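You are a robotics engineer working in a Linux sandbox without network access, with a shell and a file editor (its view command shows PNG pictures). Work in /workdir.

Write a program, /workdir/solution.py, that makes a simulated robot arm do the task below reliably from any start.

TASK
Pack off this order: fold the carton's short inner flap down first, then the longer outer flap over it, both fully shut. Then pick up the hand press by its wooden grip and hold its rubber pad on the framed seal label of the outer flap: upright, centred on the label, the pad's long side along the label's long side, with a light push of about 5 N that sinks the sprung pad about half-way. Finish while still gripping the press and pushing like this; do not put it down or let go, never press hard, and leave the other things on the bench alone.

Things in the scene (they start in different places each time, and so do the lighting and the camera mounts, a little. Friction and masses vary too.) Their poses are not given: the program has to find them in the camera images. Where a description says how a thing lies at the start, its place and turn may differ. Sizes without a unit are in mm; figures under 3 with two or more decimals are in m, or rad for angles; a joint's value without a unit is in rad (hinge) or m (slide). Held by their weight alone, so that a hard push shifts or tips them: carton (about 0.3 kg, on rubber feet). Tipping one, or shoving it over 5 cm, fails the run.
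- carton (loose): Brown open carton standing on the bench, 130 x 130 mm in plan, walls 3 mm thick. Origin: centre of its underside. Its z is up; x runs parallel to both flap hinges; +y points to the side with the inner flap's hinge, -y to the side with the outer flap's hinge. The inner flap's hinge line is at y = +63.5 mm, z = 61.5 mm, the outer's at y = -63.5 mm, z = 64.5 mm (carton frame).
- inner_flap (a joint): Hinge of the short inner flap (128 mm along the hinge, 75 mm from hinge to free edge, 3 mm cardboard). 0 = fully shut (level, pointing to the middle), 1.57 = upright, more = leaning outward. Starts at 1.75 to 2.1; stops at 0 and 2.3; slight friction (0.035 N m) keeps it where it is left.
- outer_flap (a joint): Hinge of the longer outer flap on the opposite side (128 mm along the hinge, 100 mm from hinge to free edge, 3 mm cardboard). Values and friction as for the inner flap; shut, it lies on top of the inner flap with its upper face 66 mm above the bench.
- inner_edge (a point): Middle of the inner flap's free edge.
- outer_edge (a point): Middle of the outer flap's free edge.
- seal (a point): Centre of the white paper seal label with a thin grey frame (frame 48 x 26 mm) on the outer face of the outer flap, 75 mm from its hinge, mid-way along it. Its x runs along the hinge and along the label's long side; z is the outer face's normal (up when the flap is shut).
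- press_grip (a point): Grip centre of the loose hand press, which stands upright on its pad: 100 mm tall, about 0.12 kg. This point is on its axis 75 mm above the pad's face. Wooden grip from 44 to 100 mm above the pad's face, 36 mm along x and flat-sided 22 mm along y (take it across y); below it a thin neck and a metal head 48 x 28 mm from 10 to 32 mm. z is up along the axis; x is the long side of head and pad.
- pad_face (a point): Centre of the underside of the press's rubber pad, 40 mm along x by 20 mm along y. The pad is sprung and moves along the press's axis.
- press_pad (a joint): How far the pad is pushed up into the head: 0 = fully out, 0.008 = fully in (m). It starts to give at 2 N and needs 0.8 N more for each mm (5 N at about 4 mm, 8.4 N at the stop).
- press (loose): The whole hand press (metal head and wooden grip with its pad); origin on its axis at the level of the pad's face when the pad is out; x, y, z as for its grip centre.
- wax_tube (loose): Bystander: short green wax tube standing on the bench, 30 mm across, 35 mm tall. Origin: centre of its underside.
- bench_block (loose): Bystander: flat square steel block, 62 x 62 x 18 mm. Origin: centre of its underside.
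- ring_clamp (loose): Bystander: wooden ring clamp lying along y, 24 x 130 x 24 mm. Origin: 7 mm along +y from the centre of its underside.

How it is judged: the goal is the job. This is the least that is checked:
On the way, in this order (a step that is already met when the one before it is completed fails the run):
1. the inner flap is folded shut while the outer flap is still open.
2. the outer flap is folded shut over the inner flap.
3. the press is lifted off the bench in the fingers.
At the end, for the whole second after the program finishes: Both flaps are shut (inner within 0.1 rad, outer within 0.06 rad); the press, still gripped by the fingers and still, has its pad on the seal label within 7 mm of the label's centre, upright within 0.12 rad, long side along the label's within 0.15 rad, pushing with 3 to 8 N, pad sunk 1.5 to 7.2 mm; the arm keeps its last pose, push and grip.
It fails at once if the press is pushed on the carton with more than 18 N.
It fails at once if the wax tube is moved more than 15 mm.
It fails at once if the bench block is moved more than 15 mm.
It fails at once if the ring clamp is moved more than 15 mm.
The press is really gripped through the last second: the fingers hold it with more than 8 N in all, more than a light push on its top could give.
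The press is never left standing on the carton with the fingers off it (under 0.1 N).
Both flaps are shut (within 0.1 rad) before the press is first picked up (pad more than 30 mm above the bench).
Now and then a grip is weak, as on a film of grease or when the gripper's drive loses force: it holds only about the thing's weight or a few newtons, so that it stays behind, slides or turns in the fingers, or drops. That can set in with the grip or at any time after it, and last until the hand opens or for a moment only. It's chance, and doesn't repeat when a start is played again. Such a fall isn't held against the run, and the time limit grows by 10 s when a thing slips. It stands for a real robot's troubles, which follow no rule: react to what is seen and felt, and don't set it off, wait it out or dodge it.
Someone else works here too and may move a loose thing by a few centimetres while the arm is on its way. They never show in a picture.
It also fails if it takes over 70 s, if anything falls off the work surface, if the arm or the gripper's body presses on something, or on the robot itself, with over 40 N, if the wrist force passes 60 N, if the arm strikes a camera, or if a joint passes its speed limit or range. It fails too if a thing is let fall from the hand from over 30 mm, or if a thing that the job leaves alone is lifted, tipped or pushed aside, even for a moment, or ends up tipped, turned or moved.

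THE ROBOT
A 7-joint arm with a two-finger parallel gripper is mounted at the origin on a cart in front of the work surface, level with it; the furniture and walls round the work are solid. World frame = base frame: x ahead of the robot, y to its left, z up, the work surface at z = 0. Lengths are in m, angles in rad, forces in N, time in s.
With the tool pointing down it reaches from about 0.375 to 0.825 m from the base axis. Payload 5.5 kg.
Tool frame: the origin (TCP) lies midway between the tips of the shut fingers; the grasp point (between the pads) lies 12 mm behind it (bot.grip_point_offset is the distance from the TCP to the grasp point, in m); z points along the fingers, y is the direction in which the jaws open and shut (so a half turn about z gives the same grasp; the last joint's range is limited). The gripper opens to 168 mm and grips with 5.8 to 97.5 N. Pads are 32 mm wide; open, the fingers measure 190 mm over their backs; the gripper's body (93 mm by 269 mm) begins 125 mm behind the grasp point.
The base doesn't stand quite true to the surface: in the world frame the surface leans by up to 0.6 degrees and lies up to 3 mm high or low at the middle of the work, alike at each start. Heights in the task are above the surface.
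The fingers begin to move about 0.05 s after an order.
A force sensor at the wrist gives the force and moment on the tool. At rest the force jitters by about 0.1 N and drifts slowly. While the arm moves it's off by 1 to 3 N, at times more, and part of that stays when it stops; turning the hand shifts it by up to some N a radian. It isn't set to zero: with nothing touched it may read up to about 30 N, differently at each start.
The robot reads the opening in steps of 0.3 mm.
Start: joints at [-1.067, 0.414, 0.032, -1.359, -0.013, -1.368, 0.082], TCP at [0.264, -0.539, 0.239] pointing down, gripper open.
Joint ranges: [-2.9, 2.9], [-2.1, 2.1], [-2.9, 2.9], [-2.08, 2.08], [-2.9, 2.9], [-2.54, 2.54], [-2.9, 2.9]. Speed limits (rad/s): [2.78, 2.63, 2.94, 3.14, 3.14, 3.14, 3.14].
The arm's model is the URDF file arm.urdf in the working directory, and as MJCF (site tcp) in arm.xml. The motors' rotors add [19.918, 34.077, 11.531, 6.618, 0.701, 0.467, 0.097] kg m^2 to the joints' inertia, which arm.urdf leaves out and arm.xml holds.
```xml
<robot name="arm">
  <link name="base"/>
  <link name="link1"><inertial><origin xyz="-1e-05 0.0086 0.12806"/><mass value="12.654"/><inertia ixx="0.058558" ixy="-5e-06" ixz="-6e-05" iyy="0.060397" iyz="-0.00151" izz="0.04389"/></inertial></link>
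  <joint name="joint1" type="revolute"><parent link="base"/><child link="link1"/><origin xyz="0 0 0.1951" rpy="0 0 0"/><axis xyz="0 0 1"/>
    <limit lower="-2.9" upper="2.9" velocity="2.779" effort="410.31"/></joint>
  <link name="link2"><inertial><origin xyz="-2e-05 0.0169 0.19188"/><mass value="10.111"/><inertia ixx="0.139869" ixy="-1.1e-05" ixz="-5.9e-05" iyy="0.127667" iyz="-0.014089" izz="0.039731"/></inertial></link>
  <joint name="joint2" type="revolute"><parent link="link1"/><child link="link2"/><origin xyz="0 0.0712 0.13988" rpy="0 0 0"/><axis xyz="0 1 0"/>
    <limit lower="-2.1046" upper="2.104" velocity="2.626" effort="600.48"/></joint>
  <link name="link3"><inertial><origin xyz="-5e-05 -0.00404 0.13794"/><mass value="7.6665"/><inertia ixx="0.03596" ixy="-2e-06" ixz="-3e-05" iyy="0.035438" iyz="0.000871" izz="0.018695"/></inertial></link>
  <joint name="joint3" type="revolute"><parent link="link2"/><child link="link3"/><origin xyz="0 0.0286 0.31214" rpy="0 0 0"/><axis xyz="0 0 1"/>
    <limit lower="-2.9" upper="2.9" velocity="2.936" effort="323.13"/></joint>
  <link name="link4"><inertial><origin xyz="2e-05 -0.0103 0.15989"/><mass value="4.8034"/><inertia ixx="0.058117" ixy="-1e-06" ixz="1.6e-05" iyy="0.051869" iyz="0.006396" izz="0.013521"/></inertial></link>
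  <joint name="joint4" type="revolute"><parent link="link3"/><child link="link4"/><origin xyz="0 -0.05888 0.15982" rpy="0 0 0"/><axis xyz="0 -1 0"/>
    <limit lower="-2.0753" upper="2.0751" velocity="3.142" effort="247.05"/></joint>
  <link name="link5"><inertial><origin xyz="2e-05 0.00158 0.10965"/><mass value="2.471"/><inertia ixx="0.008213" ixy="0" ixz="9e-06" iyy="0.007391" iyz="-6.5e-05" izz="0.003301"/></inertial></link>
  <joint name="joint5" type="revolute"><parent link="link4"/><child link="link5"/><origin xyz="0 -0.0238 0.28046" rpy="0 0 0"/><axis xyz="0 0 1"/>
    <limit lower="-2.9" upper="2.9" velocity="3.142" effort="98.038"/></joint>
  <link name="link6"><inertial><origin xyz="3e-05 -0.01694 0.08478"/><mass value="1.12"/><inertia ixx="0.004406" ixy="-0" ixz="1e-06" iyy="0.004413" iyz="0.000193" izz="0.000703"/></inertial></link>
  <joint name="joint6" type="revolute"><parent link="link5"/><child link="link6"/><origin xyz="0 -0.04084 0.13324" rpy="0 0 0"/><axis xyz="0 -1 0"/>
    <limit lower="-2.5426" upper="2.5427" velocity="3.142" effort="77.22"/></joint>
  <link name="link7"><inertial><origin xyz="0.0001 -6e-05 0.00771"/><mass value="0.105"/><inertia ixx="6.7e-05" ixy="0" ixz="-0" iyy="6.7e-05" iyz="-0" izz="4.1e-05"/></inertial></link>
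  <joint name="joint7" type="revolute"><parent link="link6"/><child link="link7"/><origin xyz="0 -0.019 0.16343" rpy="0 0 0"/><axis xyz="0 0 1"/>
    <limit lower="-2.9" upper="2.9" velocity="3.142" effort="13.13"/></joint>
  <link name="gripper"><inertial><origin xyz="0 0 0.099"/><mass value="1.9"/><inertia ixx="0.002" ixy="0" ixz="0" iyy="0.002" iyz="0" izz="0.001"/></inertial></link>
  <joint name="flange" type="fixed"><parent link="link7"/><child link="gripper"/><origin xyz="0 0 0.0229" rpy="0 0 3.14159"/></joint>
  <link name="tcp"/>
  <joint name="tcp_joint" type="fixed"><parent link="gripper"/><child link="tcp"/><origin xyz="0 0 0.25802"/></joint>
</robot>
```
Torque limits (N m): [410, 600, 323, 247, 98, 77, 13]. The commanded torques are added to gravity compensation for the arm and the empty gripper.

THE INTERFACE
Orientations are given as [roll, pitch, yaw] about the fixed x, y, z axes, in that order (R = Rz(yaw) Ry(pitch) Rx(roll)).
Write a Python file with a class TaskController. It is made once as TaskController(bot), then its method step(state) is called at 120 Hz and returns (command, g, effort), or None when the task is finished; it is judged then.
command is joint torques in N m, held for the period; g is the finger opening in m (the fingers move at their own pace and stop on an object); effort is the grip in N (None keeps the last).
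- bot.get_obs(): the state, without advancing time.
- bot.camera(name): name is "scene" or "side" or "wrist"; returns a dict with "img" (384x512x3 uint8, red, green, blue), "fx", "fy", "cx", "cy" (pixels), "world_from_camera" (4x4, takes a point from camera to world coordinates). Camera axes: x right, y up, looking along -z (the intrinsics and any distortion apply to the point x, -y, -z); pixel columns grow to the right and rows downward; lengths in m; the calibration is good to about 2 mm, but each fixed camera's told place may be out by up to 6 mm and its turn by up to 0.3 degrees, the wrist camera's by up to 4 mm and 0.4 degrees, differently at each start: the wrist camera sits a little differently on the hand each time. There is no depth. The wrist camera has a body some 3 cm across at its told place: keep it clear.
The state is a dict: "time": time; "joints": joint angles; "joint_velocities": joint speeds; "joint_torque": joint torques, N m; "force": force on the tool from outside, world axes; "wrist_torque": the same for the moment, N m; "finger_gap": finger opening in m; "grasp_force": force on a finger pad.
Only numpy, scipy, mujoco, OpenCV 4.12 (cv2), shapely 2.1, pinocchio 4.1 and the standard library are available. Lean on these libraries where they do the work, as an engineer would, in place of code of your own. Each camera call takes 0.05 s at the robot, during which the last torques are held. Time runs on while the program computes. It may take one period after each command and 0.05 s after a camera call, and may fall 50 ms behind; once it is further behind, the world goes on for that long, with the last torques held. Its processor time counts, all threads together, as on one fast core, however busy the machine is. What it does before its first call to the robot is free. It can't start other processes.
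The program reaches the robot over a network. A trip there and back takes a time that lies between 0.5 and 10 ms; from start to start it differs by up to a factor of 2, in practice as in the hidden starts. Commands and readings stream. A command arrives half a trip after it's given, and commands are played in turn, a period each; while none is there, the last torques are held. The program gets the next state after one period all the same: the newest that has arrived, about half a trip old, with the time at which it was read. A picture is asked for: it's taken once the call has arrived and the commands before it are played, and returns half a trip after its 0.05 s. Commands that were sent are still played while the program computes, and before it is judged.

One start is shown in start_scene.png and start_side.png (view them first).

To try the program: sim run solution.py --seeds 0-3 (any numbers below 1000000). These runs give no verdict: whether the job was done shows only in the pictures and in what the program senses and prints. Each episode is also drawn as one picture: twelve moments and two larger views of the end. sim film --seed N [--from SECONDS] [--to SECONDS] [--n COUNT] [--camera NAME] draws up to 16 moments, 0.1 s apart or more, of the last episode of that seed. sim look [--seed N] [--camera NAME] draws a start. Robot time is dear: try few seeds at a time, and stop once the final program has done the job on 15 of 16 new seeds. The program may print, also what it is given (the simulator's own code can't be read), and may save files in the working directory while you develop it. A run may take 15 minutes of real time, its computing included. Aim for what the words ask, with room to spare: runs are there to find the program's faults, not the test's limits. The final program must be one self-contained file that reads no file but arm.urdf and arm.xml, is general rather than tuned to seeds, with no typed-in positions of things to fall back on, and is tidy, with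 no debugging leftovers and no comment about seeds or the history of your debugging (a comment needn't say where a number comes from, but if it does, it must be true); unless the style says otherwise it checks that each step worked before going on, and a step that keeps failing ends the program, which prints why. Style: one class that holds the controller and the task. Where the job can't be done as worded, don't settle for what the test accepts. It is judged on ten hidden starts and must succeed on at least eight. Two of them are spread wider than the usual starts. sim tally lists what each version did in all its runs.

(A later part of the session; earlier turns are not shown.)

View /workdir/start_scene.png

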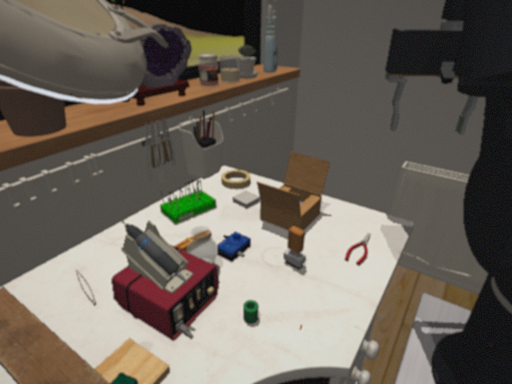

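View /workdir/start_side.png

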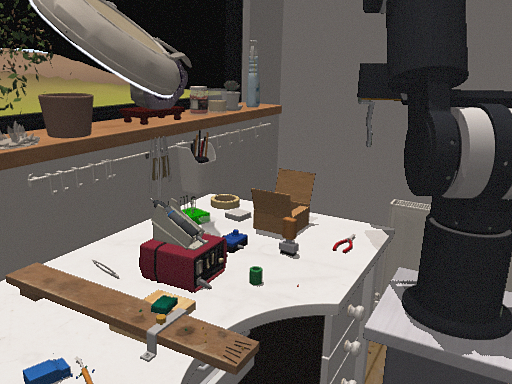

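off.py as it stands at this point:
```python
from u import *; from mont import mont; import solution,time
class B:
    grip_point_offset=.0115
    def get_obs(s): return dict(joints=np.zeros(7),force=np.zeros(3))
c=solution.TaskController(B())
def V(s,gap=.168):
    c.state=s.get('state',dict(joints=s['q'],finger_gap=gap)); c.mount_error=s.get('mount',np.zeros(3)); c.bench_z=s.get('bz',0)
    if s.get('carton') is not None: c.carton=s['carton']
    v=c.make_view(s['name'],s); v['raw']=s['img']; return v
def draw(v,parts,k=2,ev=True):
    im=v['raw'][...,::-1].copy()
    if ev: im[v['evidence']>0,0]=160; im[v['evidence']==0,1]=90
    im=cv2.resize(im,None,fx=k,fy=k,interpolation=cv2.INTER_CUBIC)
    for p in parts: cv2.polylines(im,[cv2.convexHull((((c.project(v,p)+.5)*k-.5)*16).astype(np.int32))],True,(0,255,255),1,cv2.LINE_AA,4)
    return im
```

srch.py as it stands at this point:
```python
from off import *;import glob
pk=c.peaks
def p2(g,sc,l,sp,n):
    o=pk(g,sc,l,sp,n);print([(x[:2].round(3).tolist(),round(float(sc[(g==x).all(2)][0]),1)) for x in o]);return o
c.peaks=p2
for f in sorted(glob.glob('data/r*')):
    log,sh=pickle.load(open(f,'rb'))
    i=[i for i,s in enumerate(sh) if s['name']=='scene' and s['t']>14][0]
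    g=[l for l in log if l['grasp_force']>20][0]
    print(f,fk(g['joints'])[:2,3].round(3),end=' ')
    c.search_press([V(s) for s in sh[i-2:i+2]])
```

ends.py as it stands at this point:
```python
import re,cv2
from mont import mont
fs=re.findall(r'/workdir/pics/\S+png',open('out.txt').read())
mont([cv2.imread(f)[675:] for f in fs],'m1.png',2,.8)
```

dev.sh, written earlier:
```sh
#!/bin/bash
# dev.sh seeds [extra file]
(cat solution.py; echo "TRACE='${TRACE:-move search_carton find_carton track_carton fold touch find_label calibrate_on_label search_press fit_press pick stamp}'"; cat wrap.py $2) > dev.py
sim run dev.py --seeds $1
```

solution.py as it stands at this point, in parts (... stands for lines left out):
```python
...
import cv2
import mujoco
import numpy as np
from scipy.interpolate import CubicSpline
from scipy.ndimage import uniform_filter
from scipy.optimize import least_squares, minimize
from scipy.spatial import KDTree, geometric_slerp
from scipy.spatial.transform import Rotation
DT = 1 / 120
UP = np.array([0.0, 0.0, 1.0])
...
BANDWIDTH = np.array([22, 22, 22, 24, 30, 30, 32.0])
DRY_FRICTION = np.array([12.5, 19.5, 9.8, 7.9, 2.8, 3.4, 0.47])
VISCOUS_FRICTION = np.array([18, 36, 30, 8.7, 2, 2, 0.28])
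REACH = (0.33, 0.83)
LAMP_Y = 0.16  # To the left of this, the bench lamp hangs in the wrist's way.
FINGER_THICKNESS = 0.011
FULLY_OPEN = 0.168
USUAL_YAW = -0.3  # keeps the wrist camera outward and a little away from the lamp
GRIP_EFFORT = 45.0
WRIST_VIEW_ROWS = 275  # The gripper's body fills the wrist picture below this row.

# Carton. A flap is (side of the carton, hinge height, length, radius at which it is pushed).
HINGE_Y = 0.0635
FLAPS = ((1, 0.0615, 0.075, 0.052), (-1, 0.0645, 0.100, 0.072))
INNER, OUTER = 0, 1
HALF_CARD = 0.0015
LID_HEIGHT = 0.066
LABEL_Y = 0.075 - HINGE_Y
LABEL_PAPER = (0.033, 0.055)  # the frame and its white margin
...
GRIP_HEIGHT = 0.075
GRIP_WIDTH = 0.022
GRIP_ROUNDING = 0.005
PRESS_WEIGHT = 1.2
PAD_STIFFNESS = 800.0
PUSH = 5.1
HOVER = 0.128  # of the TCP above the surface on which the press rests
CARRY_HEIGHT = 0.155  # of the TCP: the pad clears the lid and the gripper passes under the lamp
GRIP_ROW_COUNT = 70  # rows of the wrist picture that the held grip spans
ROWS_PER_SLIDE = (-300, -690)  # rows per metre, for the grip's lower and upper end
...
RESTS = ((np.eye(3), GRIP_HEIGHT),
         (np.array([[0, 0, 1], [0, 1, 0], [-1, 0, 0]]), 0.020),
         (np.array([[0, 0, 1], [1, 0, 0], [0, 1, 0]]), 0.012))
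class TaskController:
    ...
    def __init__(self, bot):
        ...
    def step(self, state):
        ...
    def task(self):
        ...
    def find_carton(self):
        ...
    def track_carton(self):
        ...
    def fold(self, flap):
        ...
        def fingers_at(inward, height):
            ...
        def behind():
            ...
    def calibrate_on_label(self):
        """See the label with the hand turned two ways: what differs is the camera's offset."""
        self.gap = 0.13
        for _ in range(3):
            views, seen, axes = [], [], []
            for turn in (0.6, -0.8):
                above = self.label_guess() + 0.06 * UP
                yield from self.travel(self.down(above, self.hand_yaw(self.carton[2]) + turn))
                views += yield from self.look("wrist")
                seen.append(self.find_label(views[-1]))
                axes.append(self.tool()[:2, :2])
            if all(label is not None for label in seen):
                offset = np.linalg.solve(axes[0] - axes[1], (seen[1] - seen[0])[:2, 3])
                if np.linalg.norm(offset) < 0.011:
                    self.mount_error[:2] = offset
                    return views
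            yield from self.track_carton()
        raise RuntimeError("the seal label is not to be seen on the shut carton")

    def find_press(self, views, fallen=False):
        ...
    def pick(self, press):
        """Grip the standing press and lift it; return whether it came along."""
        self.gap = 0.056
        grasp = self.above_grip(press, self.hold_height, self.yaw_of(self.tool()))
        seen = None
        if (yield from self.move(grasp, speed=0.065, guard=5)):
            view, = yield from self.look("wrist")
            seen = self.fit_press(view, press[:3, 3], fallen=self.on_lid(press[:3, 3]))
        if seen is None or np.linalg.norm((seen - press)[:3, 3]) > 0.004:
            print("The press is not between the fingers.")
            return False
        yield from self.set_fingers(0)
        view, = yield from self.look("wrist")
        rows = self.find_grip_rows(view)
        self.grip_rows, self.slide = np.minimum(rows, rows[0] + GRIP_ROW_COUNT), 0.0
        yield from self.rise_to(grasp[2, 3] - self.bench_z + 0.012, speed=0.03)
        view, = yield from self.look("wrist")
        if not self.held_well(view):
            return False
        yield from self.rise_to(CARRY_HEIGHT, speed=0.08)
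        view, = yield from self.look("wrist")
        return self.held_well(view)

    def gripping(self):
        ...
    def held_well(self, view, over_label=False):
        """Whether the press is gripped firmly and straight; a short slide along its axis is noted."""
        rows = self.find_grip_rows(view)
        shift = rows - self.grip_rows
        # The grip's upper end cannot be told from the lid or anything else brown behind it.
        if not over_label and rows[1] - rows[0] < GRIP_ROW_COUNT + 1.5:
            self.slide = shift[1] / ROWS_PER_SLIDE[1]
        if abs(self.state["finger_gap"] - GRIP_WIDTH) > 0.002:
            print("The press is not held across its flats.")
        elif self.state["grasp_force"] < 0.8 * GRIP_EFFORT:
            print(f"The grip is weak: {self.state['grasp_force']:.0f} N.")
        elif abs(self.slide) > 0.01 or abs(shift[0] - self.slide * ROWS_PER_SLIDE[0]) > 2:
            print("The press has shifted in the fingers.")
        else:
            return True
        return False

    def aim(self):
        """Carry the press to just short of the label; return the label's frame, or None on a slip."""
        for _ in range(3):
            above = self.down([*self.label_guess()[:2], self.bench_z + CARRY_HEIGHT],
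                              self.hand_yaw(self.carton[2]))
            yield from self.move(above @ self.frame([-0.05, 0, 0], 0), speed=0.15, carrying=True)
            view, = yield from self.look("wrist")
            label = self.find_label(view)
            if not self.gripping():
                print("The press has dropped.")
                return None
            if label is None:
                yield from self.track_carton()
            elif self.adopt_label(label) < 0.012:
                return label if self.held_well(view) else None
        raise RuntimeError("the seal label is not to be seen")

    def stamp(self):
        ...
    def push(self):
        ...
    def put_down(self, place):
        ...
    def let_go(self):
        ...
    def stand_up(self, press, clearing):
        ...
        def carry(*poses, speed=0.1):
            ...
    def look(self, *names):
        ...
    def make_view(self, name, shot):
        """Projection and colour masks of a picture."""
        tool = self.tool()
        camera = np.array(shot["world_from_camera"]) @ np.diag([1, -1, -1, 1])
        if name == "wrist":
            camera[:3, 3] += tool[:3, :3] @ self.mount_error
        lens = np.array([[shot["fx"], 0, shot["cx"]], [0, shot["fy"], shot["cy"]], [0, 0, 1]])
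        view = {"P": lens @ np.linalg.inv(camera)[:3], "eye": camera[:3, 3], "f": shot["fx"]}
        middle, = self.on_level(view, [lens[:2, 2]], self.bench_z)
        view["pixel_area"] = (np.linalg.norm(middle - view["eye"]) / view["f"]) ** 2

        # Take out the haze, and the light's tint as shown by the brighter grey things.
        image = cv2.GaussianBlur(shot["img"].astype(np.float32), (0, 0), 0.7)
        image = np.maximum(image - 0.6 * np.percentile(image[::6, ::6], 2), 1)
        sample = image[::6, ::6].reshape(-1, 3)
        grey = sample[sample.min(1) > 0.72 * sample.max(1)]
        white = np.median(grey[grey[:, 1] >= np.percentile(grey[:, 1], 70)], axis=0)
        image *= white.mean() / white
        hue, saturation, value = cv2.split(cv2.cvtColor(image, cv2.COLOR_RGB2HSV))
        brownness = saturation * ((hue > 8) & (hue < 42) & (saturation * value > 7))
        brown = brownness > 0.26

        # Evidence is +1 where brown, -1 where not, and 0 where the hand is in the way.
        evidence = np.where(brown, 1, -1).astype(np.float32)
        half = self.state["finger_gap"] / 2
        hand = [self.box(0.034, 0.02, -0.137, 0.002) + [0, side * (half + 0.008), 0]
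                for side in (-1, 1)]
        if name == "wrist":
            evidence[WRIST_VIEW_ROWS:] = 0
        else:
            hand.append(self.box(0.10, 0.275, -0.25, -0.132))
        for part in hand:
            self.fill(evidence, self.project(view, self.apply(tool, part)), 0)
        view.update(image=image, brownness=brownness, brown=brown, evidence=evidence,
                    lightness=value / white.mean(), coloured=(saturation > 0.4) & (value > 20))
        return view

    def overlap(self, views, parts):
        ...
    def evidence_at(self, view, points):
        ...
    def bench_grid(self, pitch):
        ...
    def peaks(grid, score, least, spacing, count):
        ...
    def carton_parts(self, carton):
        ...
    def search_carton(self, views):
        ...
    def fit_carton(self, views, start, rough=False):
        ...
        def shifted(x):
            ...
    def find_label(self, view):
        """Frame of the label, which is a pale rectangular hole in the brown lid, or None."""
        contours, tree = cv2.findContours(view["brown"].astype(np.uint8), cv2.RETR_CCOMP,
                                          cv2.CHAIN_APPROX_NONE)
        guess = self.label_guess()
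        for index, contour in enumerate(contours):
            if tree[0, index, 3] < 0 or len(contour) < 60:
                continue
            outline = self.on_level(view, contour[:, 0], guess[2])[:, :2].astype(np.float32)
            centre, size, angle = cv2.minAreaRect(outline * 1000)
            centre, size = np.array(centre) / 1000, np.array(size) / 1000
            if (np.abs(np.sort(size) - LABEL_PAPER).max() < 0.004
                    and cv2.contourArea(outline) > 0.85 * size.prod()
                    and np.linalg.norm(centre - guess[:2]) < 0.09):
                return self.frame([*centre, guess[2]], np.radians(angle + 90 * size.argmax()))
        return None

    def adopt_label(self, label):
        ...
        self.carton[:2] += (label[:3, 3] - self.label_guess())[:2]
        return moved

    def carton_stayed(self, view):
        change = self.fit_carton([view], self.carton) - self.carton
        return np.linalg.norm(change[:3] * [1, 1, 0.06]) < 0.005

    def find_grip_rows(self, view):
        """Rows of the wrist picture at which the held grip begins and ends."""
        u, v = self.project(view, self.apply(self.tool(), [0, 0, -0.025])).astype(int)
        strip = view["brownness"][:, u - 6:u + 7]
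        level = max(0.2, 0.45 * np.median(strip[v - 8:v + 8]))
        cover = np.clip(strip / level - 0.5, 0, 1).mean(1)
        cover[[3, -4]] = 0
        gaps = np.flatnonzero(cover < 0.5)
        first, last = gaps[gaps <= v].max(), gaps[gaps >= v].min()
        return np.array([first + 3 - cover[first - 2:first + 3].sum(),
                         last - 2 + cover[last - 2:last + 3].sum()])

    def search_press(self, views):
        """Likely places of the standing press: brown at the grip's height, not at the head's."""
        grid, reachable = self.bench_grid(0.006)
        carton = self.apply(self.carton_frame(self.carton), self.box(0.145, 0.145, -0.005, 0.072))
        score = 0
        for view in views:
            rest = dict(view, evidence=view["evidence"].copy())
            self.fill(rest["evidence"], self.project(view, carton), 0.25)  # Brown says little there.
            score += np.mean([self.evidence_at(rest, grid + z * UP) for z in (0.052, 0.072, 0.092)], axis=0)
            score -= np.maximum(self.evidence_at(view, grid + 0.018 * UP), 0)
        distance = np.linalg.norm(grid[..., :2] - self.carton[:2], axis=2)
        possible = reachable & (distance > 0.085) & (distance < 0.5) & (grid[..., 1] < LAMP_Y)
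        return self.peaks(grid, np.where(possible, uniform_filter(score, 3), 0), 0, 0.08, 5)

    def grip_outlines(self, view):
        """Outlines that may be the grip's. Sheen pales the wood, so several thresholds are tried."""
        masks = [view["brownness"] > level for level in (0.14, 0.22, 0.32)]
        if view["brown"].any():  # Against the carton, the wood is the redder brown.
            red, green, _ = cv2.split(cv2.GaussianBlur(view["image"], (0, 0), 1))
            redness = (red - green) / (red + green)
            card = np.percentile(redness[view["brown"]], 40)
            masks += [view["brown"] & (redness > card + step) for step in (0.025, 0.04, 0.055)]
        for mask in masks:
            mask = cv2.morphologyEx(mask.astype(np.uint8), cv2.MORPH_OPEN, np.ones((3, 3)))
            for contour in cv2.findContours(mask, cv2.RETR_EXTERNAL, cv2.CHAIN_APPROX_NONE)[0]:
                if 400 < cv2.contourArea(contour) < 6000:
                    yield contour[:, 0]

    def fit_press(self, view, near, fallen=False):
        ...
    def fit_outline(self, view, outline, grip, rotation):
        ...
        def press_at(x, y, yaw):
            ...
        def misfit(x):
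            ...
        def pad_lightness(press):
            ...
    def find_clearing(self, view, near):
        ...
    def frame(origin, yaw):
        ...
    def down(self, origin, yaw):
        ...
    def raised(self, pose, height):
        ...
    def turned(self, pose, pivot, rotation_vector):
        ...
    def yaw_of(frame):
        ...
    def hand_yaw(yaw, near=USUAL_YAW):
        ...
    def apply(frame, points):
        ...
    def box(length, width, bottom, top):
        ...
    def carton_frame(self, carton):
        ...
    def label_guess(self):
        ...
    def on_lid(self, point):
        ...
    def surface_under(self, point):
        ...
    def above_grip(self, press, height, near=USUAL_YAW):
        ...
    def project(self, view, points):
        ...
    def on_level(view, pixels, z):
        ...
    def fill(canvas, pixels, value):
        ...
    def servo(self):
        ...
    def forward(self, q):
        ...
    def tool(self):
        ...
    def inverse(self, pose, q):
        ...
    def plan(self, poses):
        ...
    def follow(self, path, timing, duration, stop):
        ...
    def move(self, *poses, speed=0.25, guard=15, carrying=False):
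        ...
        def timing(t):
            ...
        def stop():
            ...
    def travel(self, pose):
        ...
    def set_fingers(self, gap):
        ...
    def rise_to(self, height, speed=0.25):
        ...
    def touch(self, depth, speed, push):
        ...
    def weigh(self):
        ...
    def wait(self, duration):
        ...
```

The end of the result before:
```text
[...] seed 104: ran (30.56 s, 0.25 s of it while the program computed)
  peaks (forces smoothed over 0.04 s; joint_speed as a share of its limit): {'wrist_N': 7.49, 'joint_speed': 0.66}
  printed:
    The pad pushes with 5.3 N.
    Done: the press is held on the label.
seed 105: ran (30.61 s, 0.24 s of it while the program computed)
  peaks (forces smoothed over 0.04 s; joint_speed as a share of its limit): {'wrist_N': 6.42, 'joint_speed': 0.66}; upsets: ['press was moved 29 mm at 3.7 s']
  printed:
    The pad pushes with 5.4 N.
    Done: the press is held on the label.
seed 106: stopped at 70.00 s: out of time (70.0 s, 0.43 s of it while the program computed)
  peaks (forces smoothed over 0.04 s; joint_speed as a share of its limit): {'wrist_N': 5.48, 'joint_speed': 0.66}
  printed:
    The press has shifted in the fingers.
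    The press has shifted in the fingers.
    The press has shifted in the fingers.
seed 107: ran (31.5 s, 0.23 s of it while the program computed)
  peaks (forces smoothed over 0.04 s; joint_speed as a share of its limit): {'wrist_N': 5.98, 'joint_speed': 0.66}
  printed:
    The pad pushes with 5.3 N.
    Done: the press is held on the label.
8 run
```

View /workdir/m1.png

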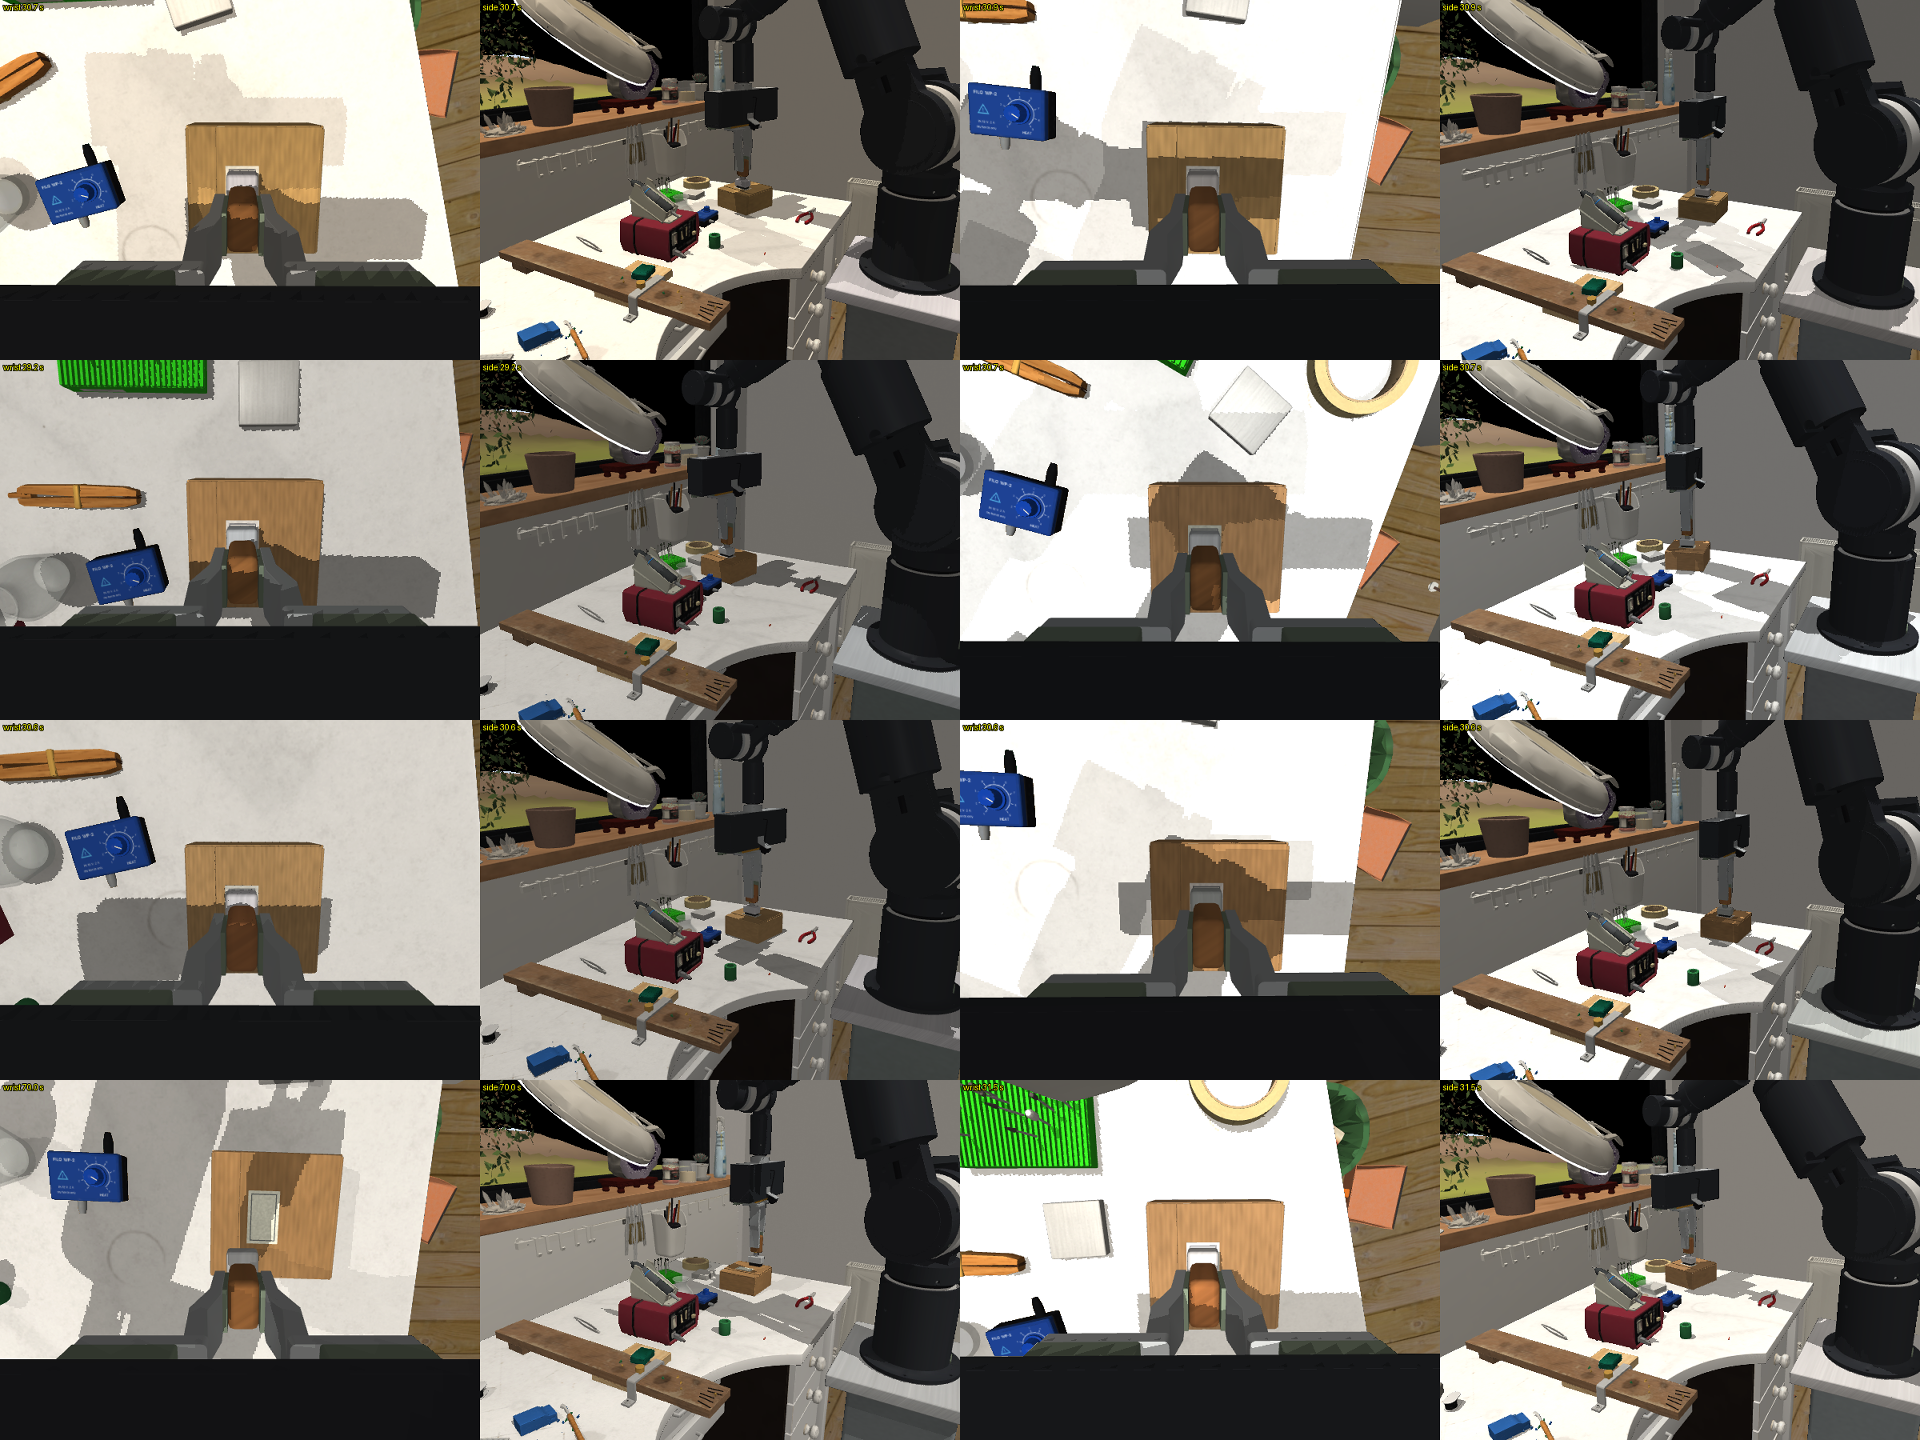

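```bash
cd /workdir; cat > t_stop.py <<'E'
def _pd(s,p):
    raise RuntimeError('dev stop')
    yield
TaskController.put_down=_pd
E
TRACE="held_well" ./dev.sh 106 t_stop.py | tee out.txt; F=$(grep -o 'data/r[0-9]*.pkl' out.txt)
for s in 100 101; do for c in scene side; do sim look --seed $s --camera $c; done; done | tee looks.txt
python3 -c "
from off import *;import re
log,sh=pickle.load(open('$F','rb'))
w=[s for s in sh if s['name']=='wrist' and s['state']['grasp_force']>20]
a=[];b=[]
for s in w:
    v=V(s);a.append(s['img'][160:300,190:330,::-1]);b.append(cv2.cvtColor(np.uint8(v['brownness'][160:300,190:330]*255),cv2.COLOR_GRAY2BGR))
    u=int(c.project(v,c.apply(c.tool(),[0,0,-.025]))[0]);print(v['brownness'][188:230:2,u-6:u+7].mean(1).round(2))
mont(a+b,'m1.png',len(a),2.5)
for f in re.findall(r'/\S+png',open('looks.txt').read()):
    v=V(dict(sh[0],img=cv2.imread(f)[...,::-1]));h=cv2.cvtColor(v['image'],cv2.COLOR_RGB2HSV)[150:235,255:330];k=(h[...,1]>.4)&(h[...,0]>15)&(h[...,0]<70);print(np.percentile(h[k][:,0],[5,50,95]))
"
```

View /workdir/m1.png

```text
seed 106: ran (26.9 s, 0.26 s of it while the program computed)
  peaks (forces smoothed over 0.04 s; joint_speed as a share of its limit): {'wrist_N': 5.82, 'joint_speed': 0.66}
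  printed:
    21.9 held_well True (array([215.4221, 267.3605]), 0.021714, 45.0)
    23.2 held_well True (array([215.7455, 267.305 ]), 0.021714, 45.0)
    The press has shifted in the fingers.
    25.5 held_well False (array([197.1003, 267.4935]), 0.021714, 45.0)
    Giving up: dev stop.
    data/r85024.pkl
seed 106 drawn, picture: /workdir/pics/film_46_106.png
1 run
picture: /workdir/pics/look_15.png
picture: /workdir/pics/look_16.png
picture: /workdir/pics/look_17.png
picture: /workdir/pics/look_18.png
[0.   0.   0.   0.   0.02 0.25 0.24 0.23 0.22 0.21 0.2  0.18 0.18 0.19 0.24 0.27 0.29 0.32 0.35 0.37 0.39]
[0.   0.   0.   0.   0.03 0.26 0.24 0.23 0.22 0.2  0.2  0.19 0.19 0.2  0.23 0.27 0.29 0.32 0.34 0.37 0.39]
[0.   0.   0.   0.   0.   0.23 0.21 0.21 0.19 0.18 0.17 0.17 0.16 0.17 0.22 0.26 0.28 0.3  0.33 0.35 0.37]
[0.   0.   0.   0.   0.13 0.45 0.43 0.42 0.42 0.4  0.38 0.36 0.36 0.37 0.4  0.44 0.48 0.51 0.54 0.54 0.54]
[32.0697 34.0451 35.1633]
[34.0419 36.0432 37.6917]
[33.3967 34.9335 36.0799]
[31.9665 34.9694 37.1201]
```

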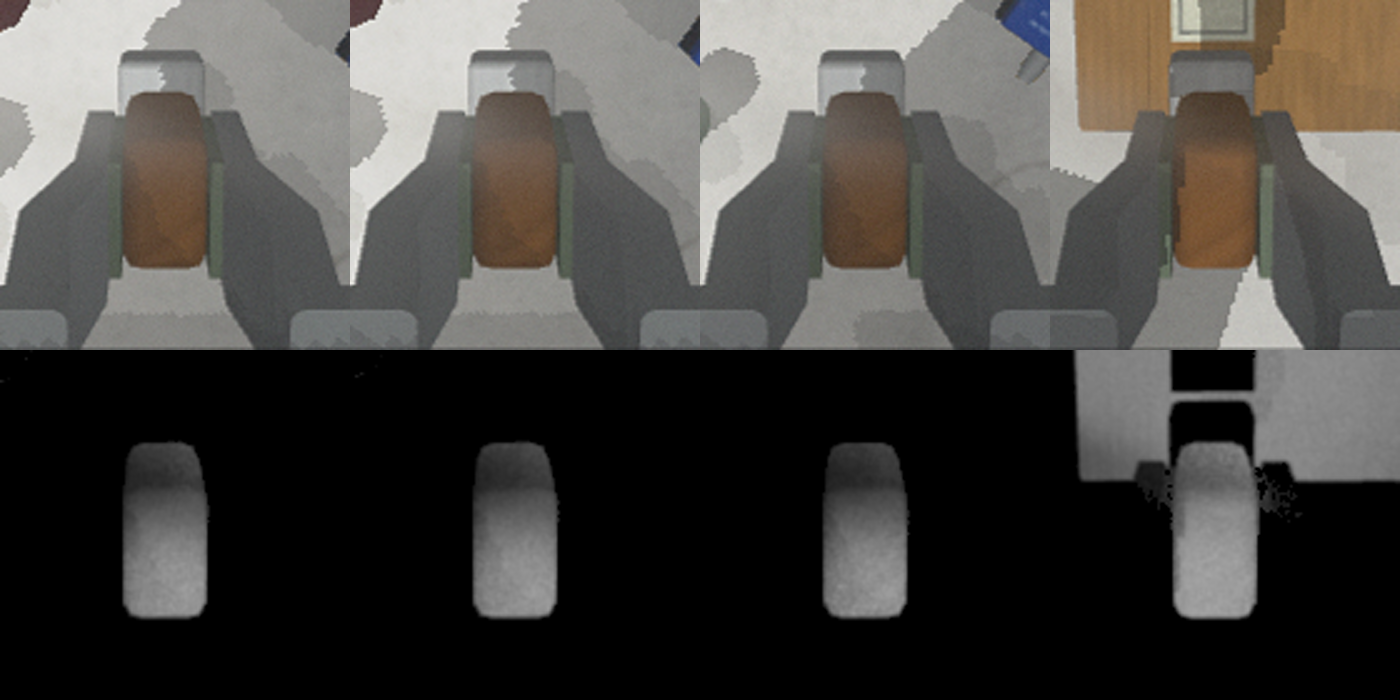

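```bash
cd /workdir; python3 - <<'E'
s=open('solution.py').read()
def R(a,b):
    global s
    assert s.count(a)>=1,a
    s=s.replace(a,b)
def B(a,b,t):
    global s
    i=s.index(a); s=s[:i]+t+s[s.index(b,i):]
B("    def find_grip_rows(","    def search_press(",'''    def find_grip_rows(self, view):
        """Rows of the wrist picture at which the held grip begins and ends; inf for an end not seen."""
        ends = self.project(view, self.apply(self.tool(), [[0.018, 0, 0.016], [-0.017, 0, -0.034]]))
        u = int(ends[:, 0].mean())
        red, _, blue = view["image"][:, u - 6:u + 7].mean(1).T
        warmth = (red - blue) / (red + blue)
        found = []
        for row, inward in zip(ends[:, 1].astype(int), (1, -1)):  # the sharpest step from grey to brown
            rows = np.arange(row - 13, row + 14)
            steps = warmth[rows + inward] - warmth[rows - inward]
            steps *= warmth[rows - 3 * inward] < 0.65 * warmth[rows + 3 * inward]
            weights = np.maximum(steps, 0) * (np.abs(rows - rows[steps.argmax()]) < 3)
            found.append(np.average(rows, weights=weights) if steps.max() > 0.03 else np.inf)
        return np.array(found)

''')
R('''        self.grip_rows, self.slide = np.minimum''','''        if np.isinf(rows[0]) or not self.gripping():
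            print("The fingers have missed the grip.")
            return False
        self.grip_rows, self.slide = np.minimum''')
R("hue < 42","hue < 46")
R('''Sheen pales the wood, so several thresholds are tried."""
        masks = [view["brownness"] > level for level in (0.14, 0.22, 0.32)]''','''"""
        masks = [view["brownness"] > level for level in BROWN_LEVELS]''');R('''grip's. """''','''grip's."""''')
R("brownness > 0.26","brownness > BROWN_LEVELS[0]")
R("\n# Carton. A flap","\n# Least saturation of brown: the usual value, then others to try, as sheen and haze change it.\nBROWN_LEVELS = (0.26, 0.16, 0.36, 0.09)\n\n# Carton. A flap")
B('''        contours, tree = cv2.findContours(view["brown"]''',"            centre, size, angle =",'''        holes = []
        for level in BROWN_LEVELS:
            contours, tree = cv2.findContours(np.uint8(view["brownness"] > level), cv2.RETR_CCOMP,
                                              cv2.CHAIN_APPROX_NONE)
            holes += [c[:, 0] for i, c in enumerate(contours) if tree[0, i, 3] >= 0 and len(c) > 60]
        guess = self.label_guess()
        for hole in holes:
            outline = self.on_level(view, hole, guess[2])[:, :2].astype(np.float32)
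''')
open('solution.py','w').write(s)
E
cat > smudge.py <<'E'
from off import *;import glob
rng=np.random.default_rng(1);Y,X=np.mgrid[:384,:512]
def sm(s):
    a=(.65*np.exp(-((X-rng.uniform(210,300))**2+(Y-rng.uniform(130,280))**2)/2/rng.uniform(18,35)**2))[...,None]
    im=s['img'].astype('f');return dict(s,img=np.uint8(np.clip(im*(1-a)+a*(cv2.GaussianBlur(im,(0,0),22)+10),0,255)))
RW=[];LB=[];PR=[]
for f in sorted(glob.glob('data/r*')):
    log,sh=pickle.load(open(f,'rb'));W=[s for s in sh if s['name']=='wrist']
    w=[s for s in W if s['state']['grasp_force']>20][-6:]
    r=np.array([c.find_grip_rows(V(s)) for s in w]);v=V(w[0])
    print(f,(r[0]-c.project(v,c.apply(c.tool(),[[0.018,0,0.016],[-0.017,0,-0.034]]))[:,1]).round(1),round(r[0,1]-r[0,0],1),(r-r[0]).T.round(1).tolist())
    for s,r0 in zip(w[:4],r):
        for _ in range(3): RW.append(abs(c.find_grip_rows(V(sm(s)))-r0))
    for s in (W[3],W[4],w[3]):
        l=c.find_label(V(s))
        for _ in range(3*(l is not None)): k=c.find_label(V(sm(s)));LB.append(99 if k is None else 1e3*np.linalg.norm((k-l)[:3,3]))
    for s in W[5:8]:
        if s['state']['grasp_force']>5: continue
        n=fk(s['q'])[:3,3];l=c.fit_press(V(s),n)
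        for _ in range(3*(l is not None)): k=c.fit_press(V(sm(s)),n);PR.append(99 if k is None else 1e3*np.linalg.norm((k-l)[:3,3]))
for n,x in (('rows',np.minimum(RW,99).max(1)),('label',LB),('press',PR)): print(n,len(x),np.percentile(x,[50,90,95]),np.sort(x)[-8:])
E
python3 smudge.py; python3 srch.py | cut -c1-110
```

```text
data/r08083.pkl [-0.6 -2.1] 69.3 [[0.0, 0.1, 0.0, 0.0, 0.0, 0.1], [0.0, -1.5, -1.5, -1.5, -1.5, 3.3]]
data/r09833.pkl [ 0.2 -1. ] 70.1 [[0.0, 0.0, -0.0, 0.1, 0.1, 0.3], [0.0, -0.1, -0.0, -0.1, -0.1, 3.5]]
data/r39294.pkl [ 1.2 -1. ] 68.9 [[0.0, -0.0, -0.0, -0.1, -0.0, -0.1], [0.0, 0.0, -0.0, 0.0, 0.1, 1.4]]
data/r39931.pkl [ 0.9 -0.5] 69.6 [[0.0, -0.0, -0.1, 0.1, 0.1, 0.7], [0.0, 0.0, 0.0, 0.0, -0.0, 3.4]]
data/r43749.pkl [ 0.8 -1. ] 69.2 [[0.0, 0.1, 0.1, 0.1, 0.1, -0.1], [0.0, -0.0, 0.1, -0.0, 0.0, 1.9]]
data/r45805.pkl [ 0.9 -1. ] 69.4 [[0.0, 0.1, 0.1, 0.0, 0.0, 0.0], [0.0, -0.0, -0.2, -0.1, -0.2, 1.9]]
data/r48424.pkl [ 0.9 -1.5] 69.1 [[0.0, 0.1, 0.0, -0.1, -0.1, -0.1], [0.0, -0.0, -0.0, 0.2, 0.2, 1.0]]
data/r51564.pkl [ 0.1 -1.6] 69.6 [[0.0, 0.0, -0.0, -0.1, 0.1, 0.0], [0.0, -0.1, -0.1, -0.4, -0.2, 2.7]]
data/r56325.pkl [ 0.9 -1.3] 69.0 [[0.0, 0.1, -0.1, -0.1, -0.1, -0.1], [0.0, -0.0, -0.1, -0.0, -0.0, 2.5]]
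data/r57064.pkl [ 0.3 -1.5] 69.5 [[0.0, -0.0, -0.0, -0.1, -0.1, 0.0], [0.0, -0.1, -0.5, -0.5, -0.4, 1.6]]
data/r57581.pkl [ 0.5 -1.2] 69.3 [[0.0, 0.1, -0.0, 0.0, -0.0, 0.1], [0.0, 0.1, -0.2, -0.3, -0.3, 3.3]]
data/r60454.pkl [ 0.2 -1.1] 70.2 [[0.0, -0.1, -0.1, -0.2, -0.2, -0.2], [0.0, 0.0, 0.1, -0.3, -0.2, 1.8]]
data/r60828.pkl [ 0.9 -0.2] 69.9 [[0.0, -0.1, -0.1, -0.1, -0.0, -0.0], [0.0, 0.2, -0.1, -0.1, 0.0, 2.3]]
data/r61560.pkl [ 0.5 -0.3] 70.7 [[0.0, 0.0, -0.1, -0.0, -0.0, -0.1], [0.0, 0.1, 0.1, -0.4, -0.4, 0.7]]
data/r63892.pkl [ 0.9 -1.3] 69.1 [[0.0, -0.0, 0.0, 0.0, 0.0, 0.0], [0.0, -0.0, -0.0, -0.1, -0.1, 1.2]]
data/r64447.pkl [-0.3 -0.4] 70.4 [[0.0, 0.0, 0.1, 0.1, -0.0, -0.1], [0.0, -2.7, -2.7, -2.7, -2.7, 3.4]]
data/r67520.pkl [ 0.9 -1.1] 69.6 [[0.0, -0.0, 0.0, 0.1, 0.1, 0.1], [0.0, -0.0, -0.1, -0.4, -0.4, 0.5]]
data/r71535.pkl [0.7 0.5] 71.0 [[0.0, 0.1, 0.0, -0.0, 0.0, 0.0], [0.0, -0.1, -1.4, -1.3, -1.4, 1.0]]
data/r76232.pkl [ 0.8 -0.7] 69.3 [[0.0, -0.0, 0.0, 0.0, 0.0, 0.1], [0.0, -0.2, -0.1, 0.1, 0.2, 3.7]]
data/r85024.pkl [ 0.4 -0.6] 70.0 [[0.0, -0.0, -0.1, 0.1], [0.0, 0.0, 0.0, 0.3]]
data/r95482.pkl [ 0.9 -1.2] 69.4 [[0.0, -0.0, 0.0, 0.0, -0.1, -0.0], [0.0, 0.1, 0.0, -0.1, 0.1, 1.4]]
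rows 252 [0.1028 0.2846 0.3294] [ 0.3692  0.3827  0.3936  0.4052  0.4188  0.4738  0.5479 14.1612]
label 189 [0.0714 0.2864 0.372 ] [ 0.392   0.4064  0.4565  0.4705 99.     99.     99.     99.    ]
press 177 [0.1075 0.2838 0.3301] [0.3531 0.3572 0.3707 0.3812 0.3883 0.3925 0.4688 0.5657]
data/r08083.pkl [ 0.42  -0.017] [([0.416, -0.026], 1.8), ([0.428, -0.248], 0.5), ([0.446, -0.17], 0.5), ([0.68
data/r09833.pkl [0.422 0.033] [([0.422, 0.04], 1.9), ([0.728, -0.23], 1.2), ([0.368, -0.14], 0.5), ([0.35, -0.
data/r39294.pkl [ 0.487 -0.106] [([0.476, -0.098], 0.9), ([0.566, -0.08], 0.5), ([0.494, -0.176], 0.2), ([0.64
data/r39931.pkl [ 0.468 -0.05 ] [([0.47, -0.062], 1.9), ([0.476, -0.206], 0.5)]
data/r43749.pkl [ 0.438 -0.092] [([0.44, -0.098], 1.9), ([0.452, -0.2], 0.5)]
data/r45805.pkl [0.444 0.034] [([0.44, 0.034], 1.8), ([0.752, -0.242], 1.0), ([0.656, -0.422], 0.5), ([0.416, 
data/r48424.pkl [0.453 0.007] [([0.458, 0.01], 1.8), ([0.74, -0.224], 0.7), ([0.422, -0.104], 0.5), ([0.56, -0
data/r51564.pkl [0.431 0.056] [([0.434, 0.058], 1.9), ([0.734, -0.236], 0.5), ([0.368, -0.074], 0.4)]
data/r56325.pkl [0.431 0.026] [([0.428, 0.022], 2.0), ([0.416, -0.122], 0.5), ([0.734, -0.236], 0.3)]
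data/r57064.pkl [ 0.478 -0.109] [([0.482, -0.11], 1.6), ([0.464, -0.212], 0.1)]
data/r57581.pkl [ 0.405 -0.114] [([0.404, -0.11], 0.7), ([0.41, -0.212], 0.3)]
data/r60454.pkl [0.46  0.079] [([0.458, 0.088], 1.9), ([0.428, -0.2], 0.5), ([0.746, -0.23], 0.4), ([0.656, -0
data/r60828.pkl [0.465 0.022] [([0.476, 0.046], 2.0), ([0.632, -0.434], 0.7), ([0.41, -0.248], 0.4), ([0.722, 
data/r61560.pkl [0.476 0.037] [([0.47, 0.04], 2.0), ([0.41, -0.158], 0.5), ([0.734, -0.218], 0.1), ([0.506, -0
data/r63892.pkl [ 0.46  -0.106] [([0.464, -0.11], 2.7), ([0.728, -0.212], 0.6), ([0.374, -0.278], 0.4), ([0.60
data/r64447.pkl [0.455 0.07 ] [([0.458, 0.064], 2.8), ([0.746, -0.23], 1.0)]
data/r67520.pkl [0.425 0.021] [([0.428, 0.016], 2.0), ([0.734, -0.236], 1.0), ([0.362, -0.182], 0.5), ([0.572,
data/r71535.pkl [0.462 0.01 ] [([0.464, 0.022], 1.8), ([0.512, -0.212], 0.5)]
data/r76232.pkl [ 0.436 -0.061] [([0.44, -0.062], 1.7), ([0.752, -0.23], 0.6), ([0.446, -0.266], 0.5)]
data/r85024.pkl [0.497 0.042] [([0.5, 0.04], 2.0), ([0.44, -0.182], 0.5)]
data/r95482.pkl [0.487 0.038] [([0.482, 0.04], 1.9), ([0.422, -0.152], 0.5), ([0.404, -0.23], 0.1), ([0.512, -
```

```bash
cd /workdir; python3 - <<'E'
s=open('solution.py').read()
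def R(a,b):
    global s
    assert s.count(a)==1,a
    s=s.replace(a,b)
R('''        for _ in range(3):
            above = self.down([*self.label_guess()''','''        for aside in (0, 0.025, -0.025, 0):
            above = self.down([*self.label_guess()''')
R("self.frame([-0.05, 0, 0], 0)","self.frame([-0.05, aside, 0], 0)")
R('''        for _ in range(3):
            views, seen, axes''','''        for back in (0, 0.04, 0.02):
            views, seen, axes''')
R('''                above = self.label_guess() + 0.06 * UP
                yield from self.travel(self.down(above, self.hand_yaw(self.carton[2]) + turn))
''','''                above = self.down(self.label_guess() + 0.06 * UP, self.hand_yaw(self.carton[2]) + turn)
                yield from self.travel(above @ self.frame([-back, 0, 0], 0))
''')
R("GRIP_ROW_COUNT + 1.5","GRIP_ROW_COUNT + 2")
open('solution.py','w').write(s)
E
md5sum solution.py; sim run solution.py --seeds 106 | grep -v drawn; sim run solution.py --seeds 200-207 | tee out.txt | grep -v drawn; cp out.txt outA.txt; python3 ends.py
```

View /workdir/m1.png

```text
8f64e553fec00405f05ceac7a84bae6e  solution.py
seed 106: ran (30.66 s, 0.19 s of it while the program computed)
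  peaks (forces smoothed over 0.04 s; joint_speed as a share of its limit): {'wrist_N': 5.83, 'joint_speed': 0.66}
  printed:
    The pad pushes with 5.2 N.
    Done: the press is held on the label.
1 run
seed 200: ran (44.78 s, 0.75 s of it while the program computed)
  peaks (forces smoothed over 0.04 s; joint_speed as a share of its limit): {'wrist_N': 6.42, 'joint_speed': 0.66}
  printed:
    The grip is weak: 29 N.
    The pad pushes with 5.1 N.
    Done: the press is held on the label.
seed 201: ran (31.41 s, 0.37 s of it while the program computed)
  peaks (forces smoothed over 0.04 s; joint_speed as a share of its limit): {'wrist_N': 5.9, 'joint_speed': 0.66}
  printed:
    The pad pushes with 5.3 N.
    Done: the press is held on the label.
seed 202: ran (30.25 s, 0.38 s of it while the program computed)
  peaks (forces smoothed over 0.04 s; joint_speed as a share of its limit): {'wrist_N': 6.31, 'joint_speed': 0.66}
  printed:
    The pad pushes with 5.4 N.
    Done: the press is held on the label.
seed 203: ran (31.36 s, 0.46 s of it while the program computed)
  peaks (forces smoothed over 0.04 s; joint_speed as a share of its limit): {'wrist_N': 7.63, 'joint_speed': 0.66}; upsets: ['press was moved 23 mm at 18.1 s']
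  printed:
    The pad pushes with 5.1 N.
    Done: the press is held on the label.
seed 204: ran (49.78 s, 0.63 s of it while the program computed)
  peaks (forces smoothed over 0.04 s; joint_speed as a share of its limit): {'wrist_N': 6.46, 'joint_speed': 0.66}
  printed:
    The push does not hold.
    The pad pushes with 5.1 N.
    Done: the press is held on the label.
seed 205: ran (30.67 s, 0.35 s of it while the program computed)
  peaks (forces smoothed over 0.04 s; joint_speed as a share of its limit): {'wrist_N': 6.23, 'joint_speed': 0.66}; upsets: ['press was moved 21 mm at 4.3 s']
  printed:
    The pad pushes with 5.1 N.
    Done: the press is held on the label.
seed 206: ran (36.31 s, 0.22 s of it while the program computed)
  peaks (forces smoothed over 0.04 s; joint_speed as a share of its limit): {'wrist_N': 6.84, 'joint_speed': 0.66}; upsets: ['press was moved 22 mm at 3.7 s']
  printed:
    The grip is weak: 18 N.
    The pad pushes with 5.2 N.
    Done: the press is held on the label.
seed 207: ran (32.97 s, 0.47 s of it while the program computed)
  peaks (forces smoothed over 0.04 s; joint_speed as a share of its limit): {'wrist_N': 6.01, 'joint_speed': 0.66}; upsets: ['press was moved 16 mm at 2.9 s']
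  printed:
    The pad pushes with 5.3 N.
    Done: the press is held on the label.
8 run
```

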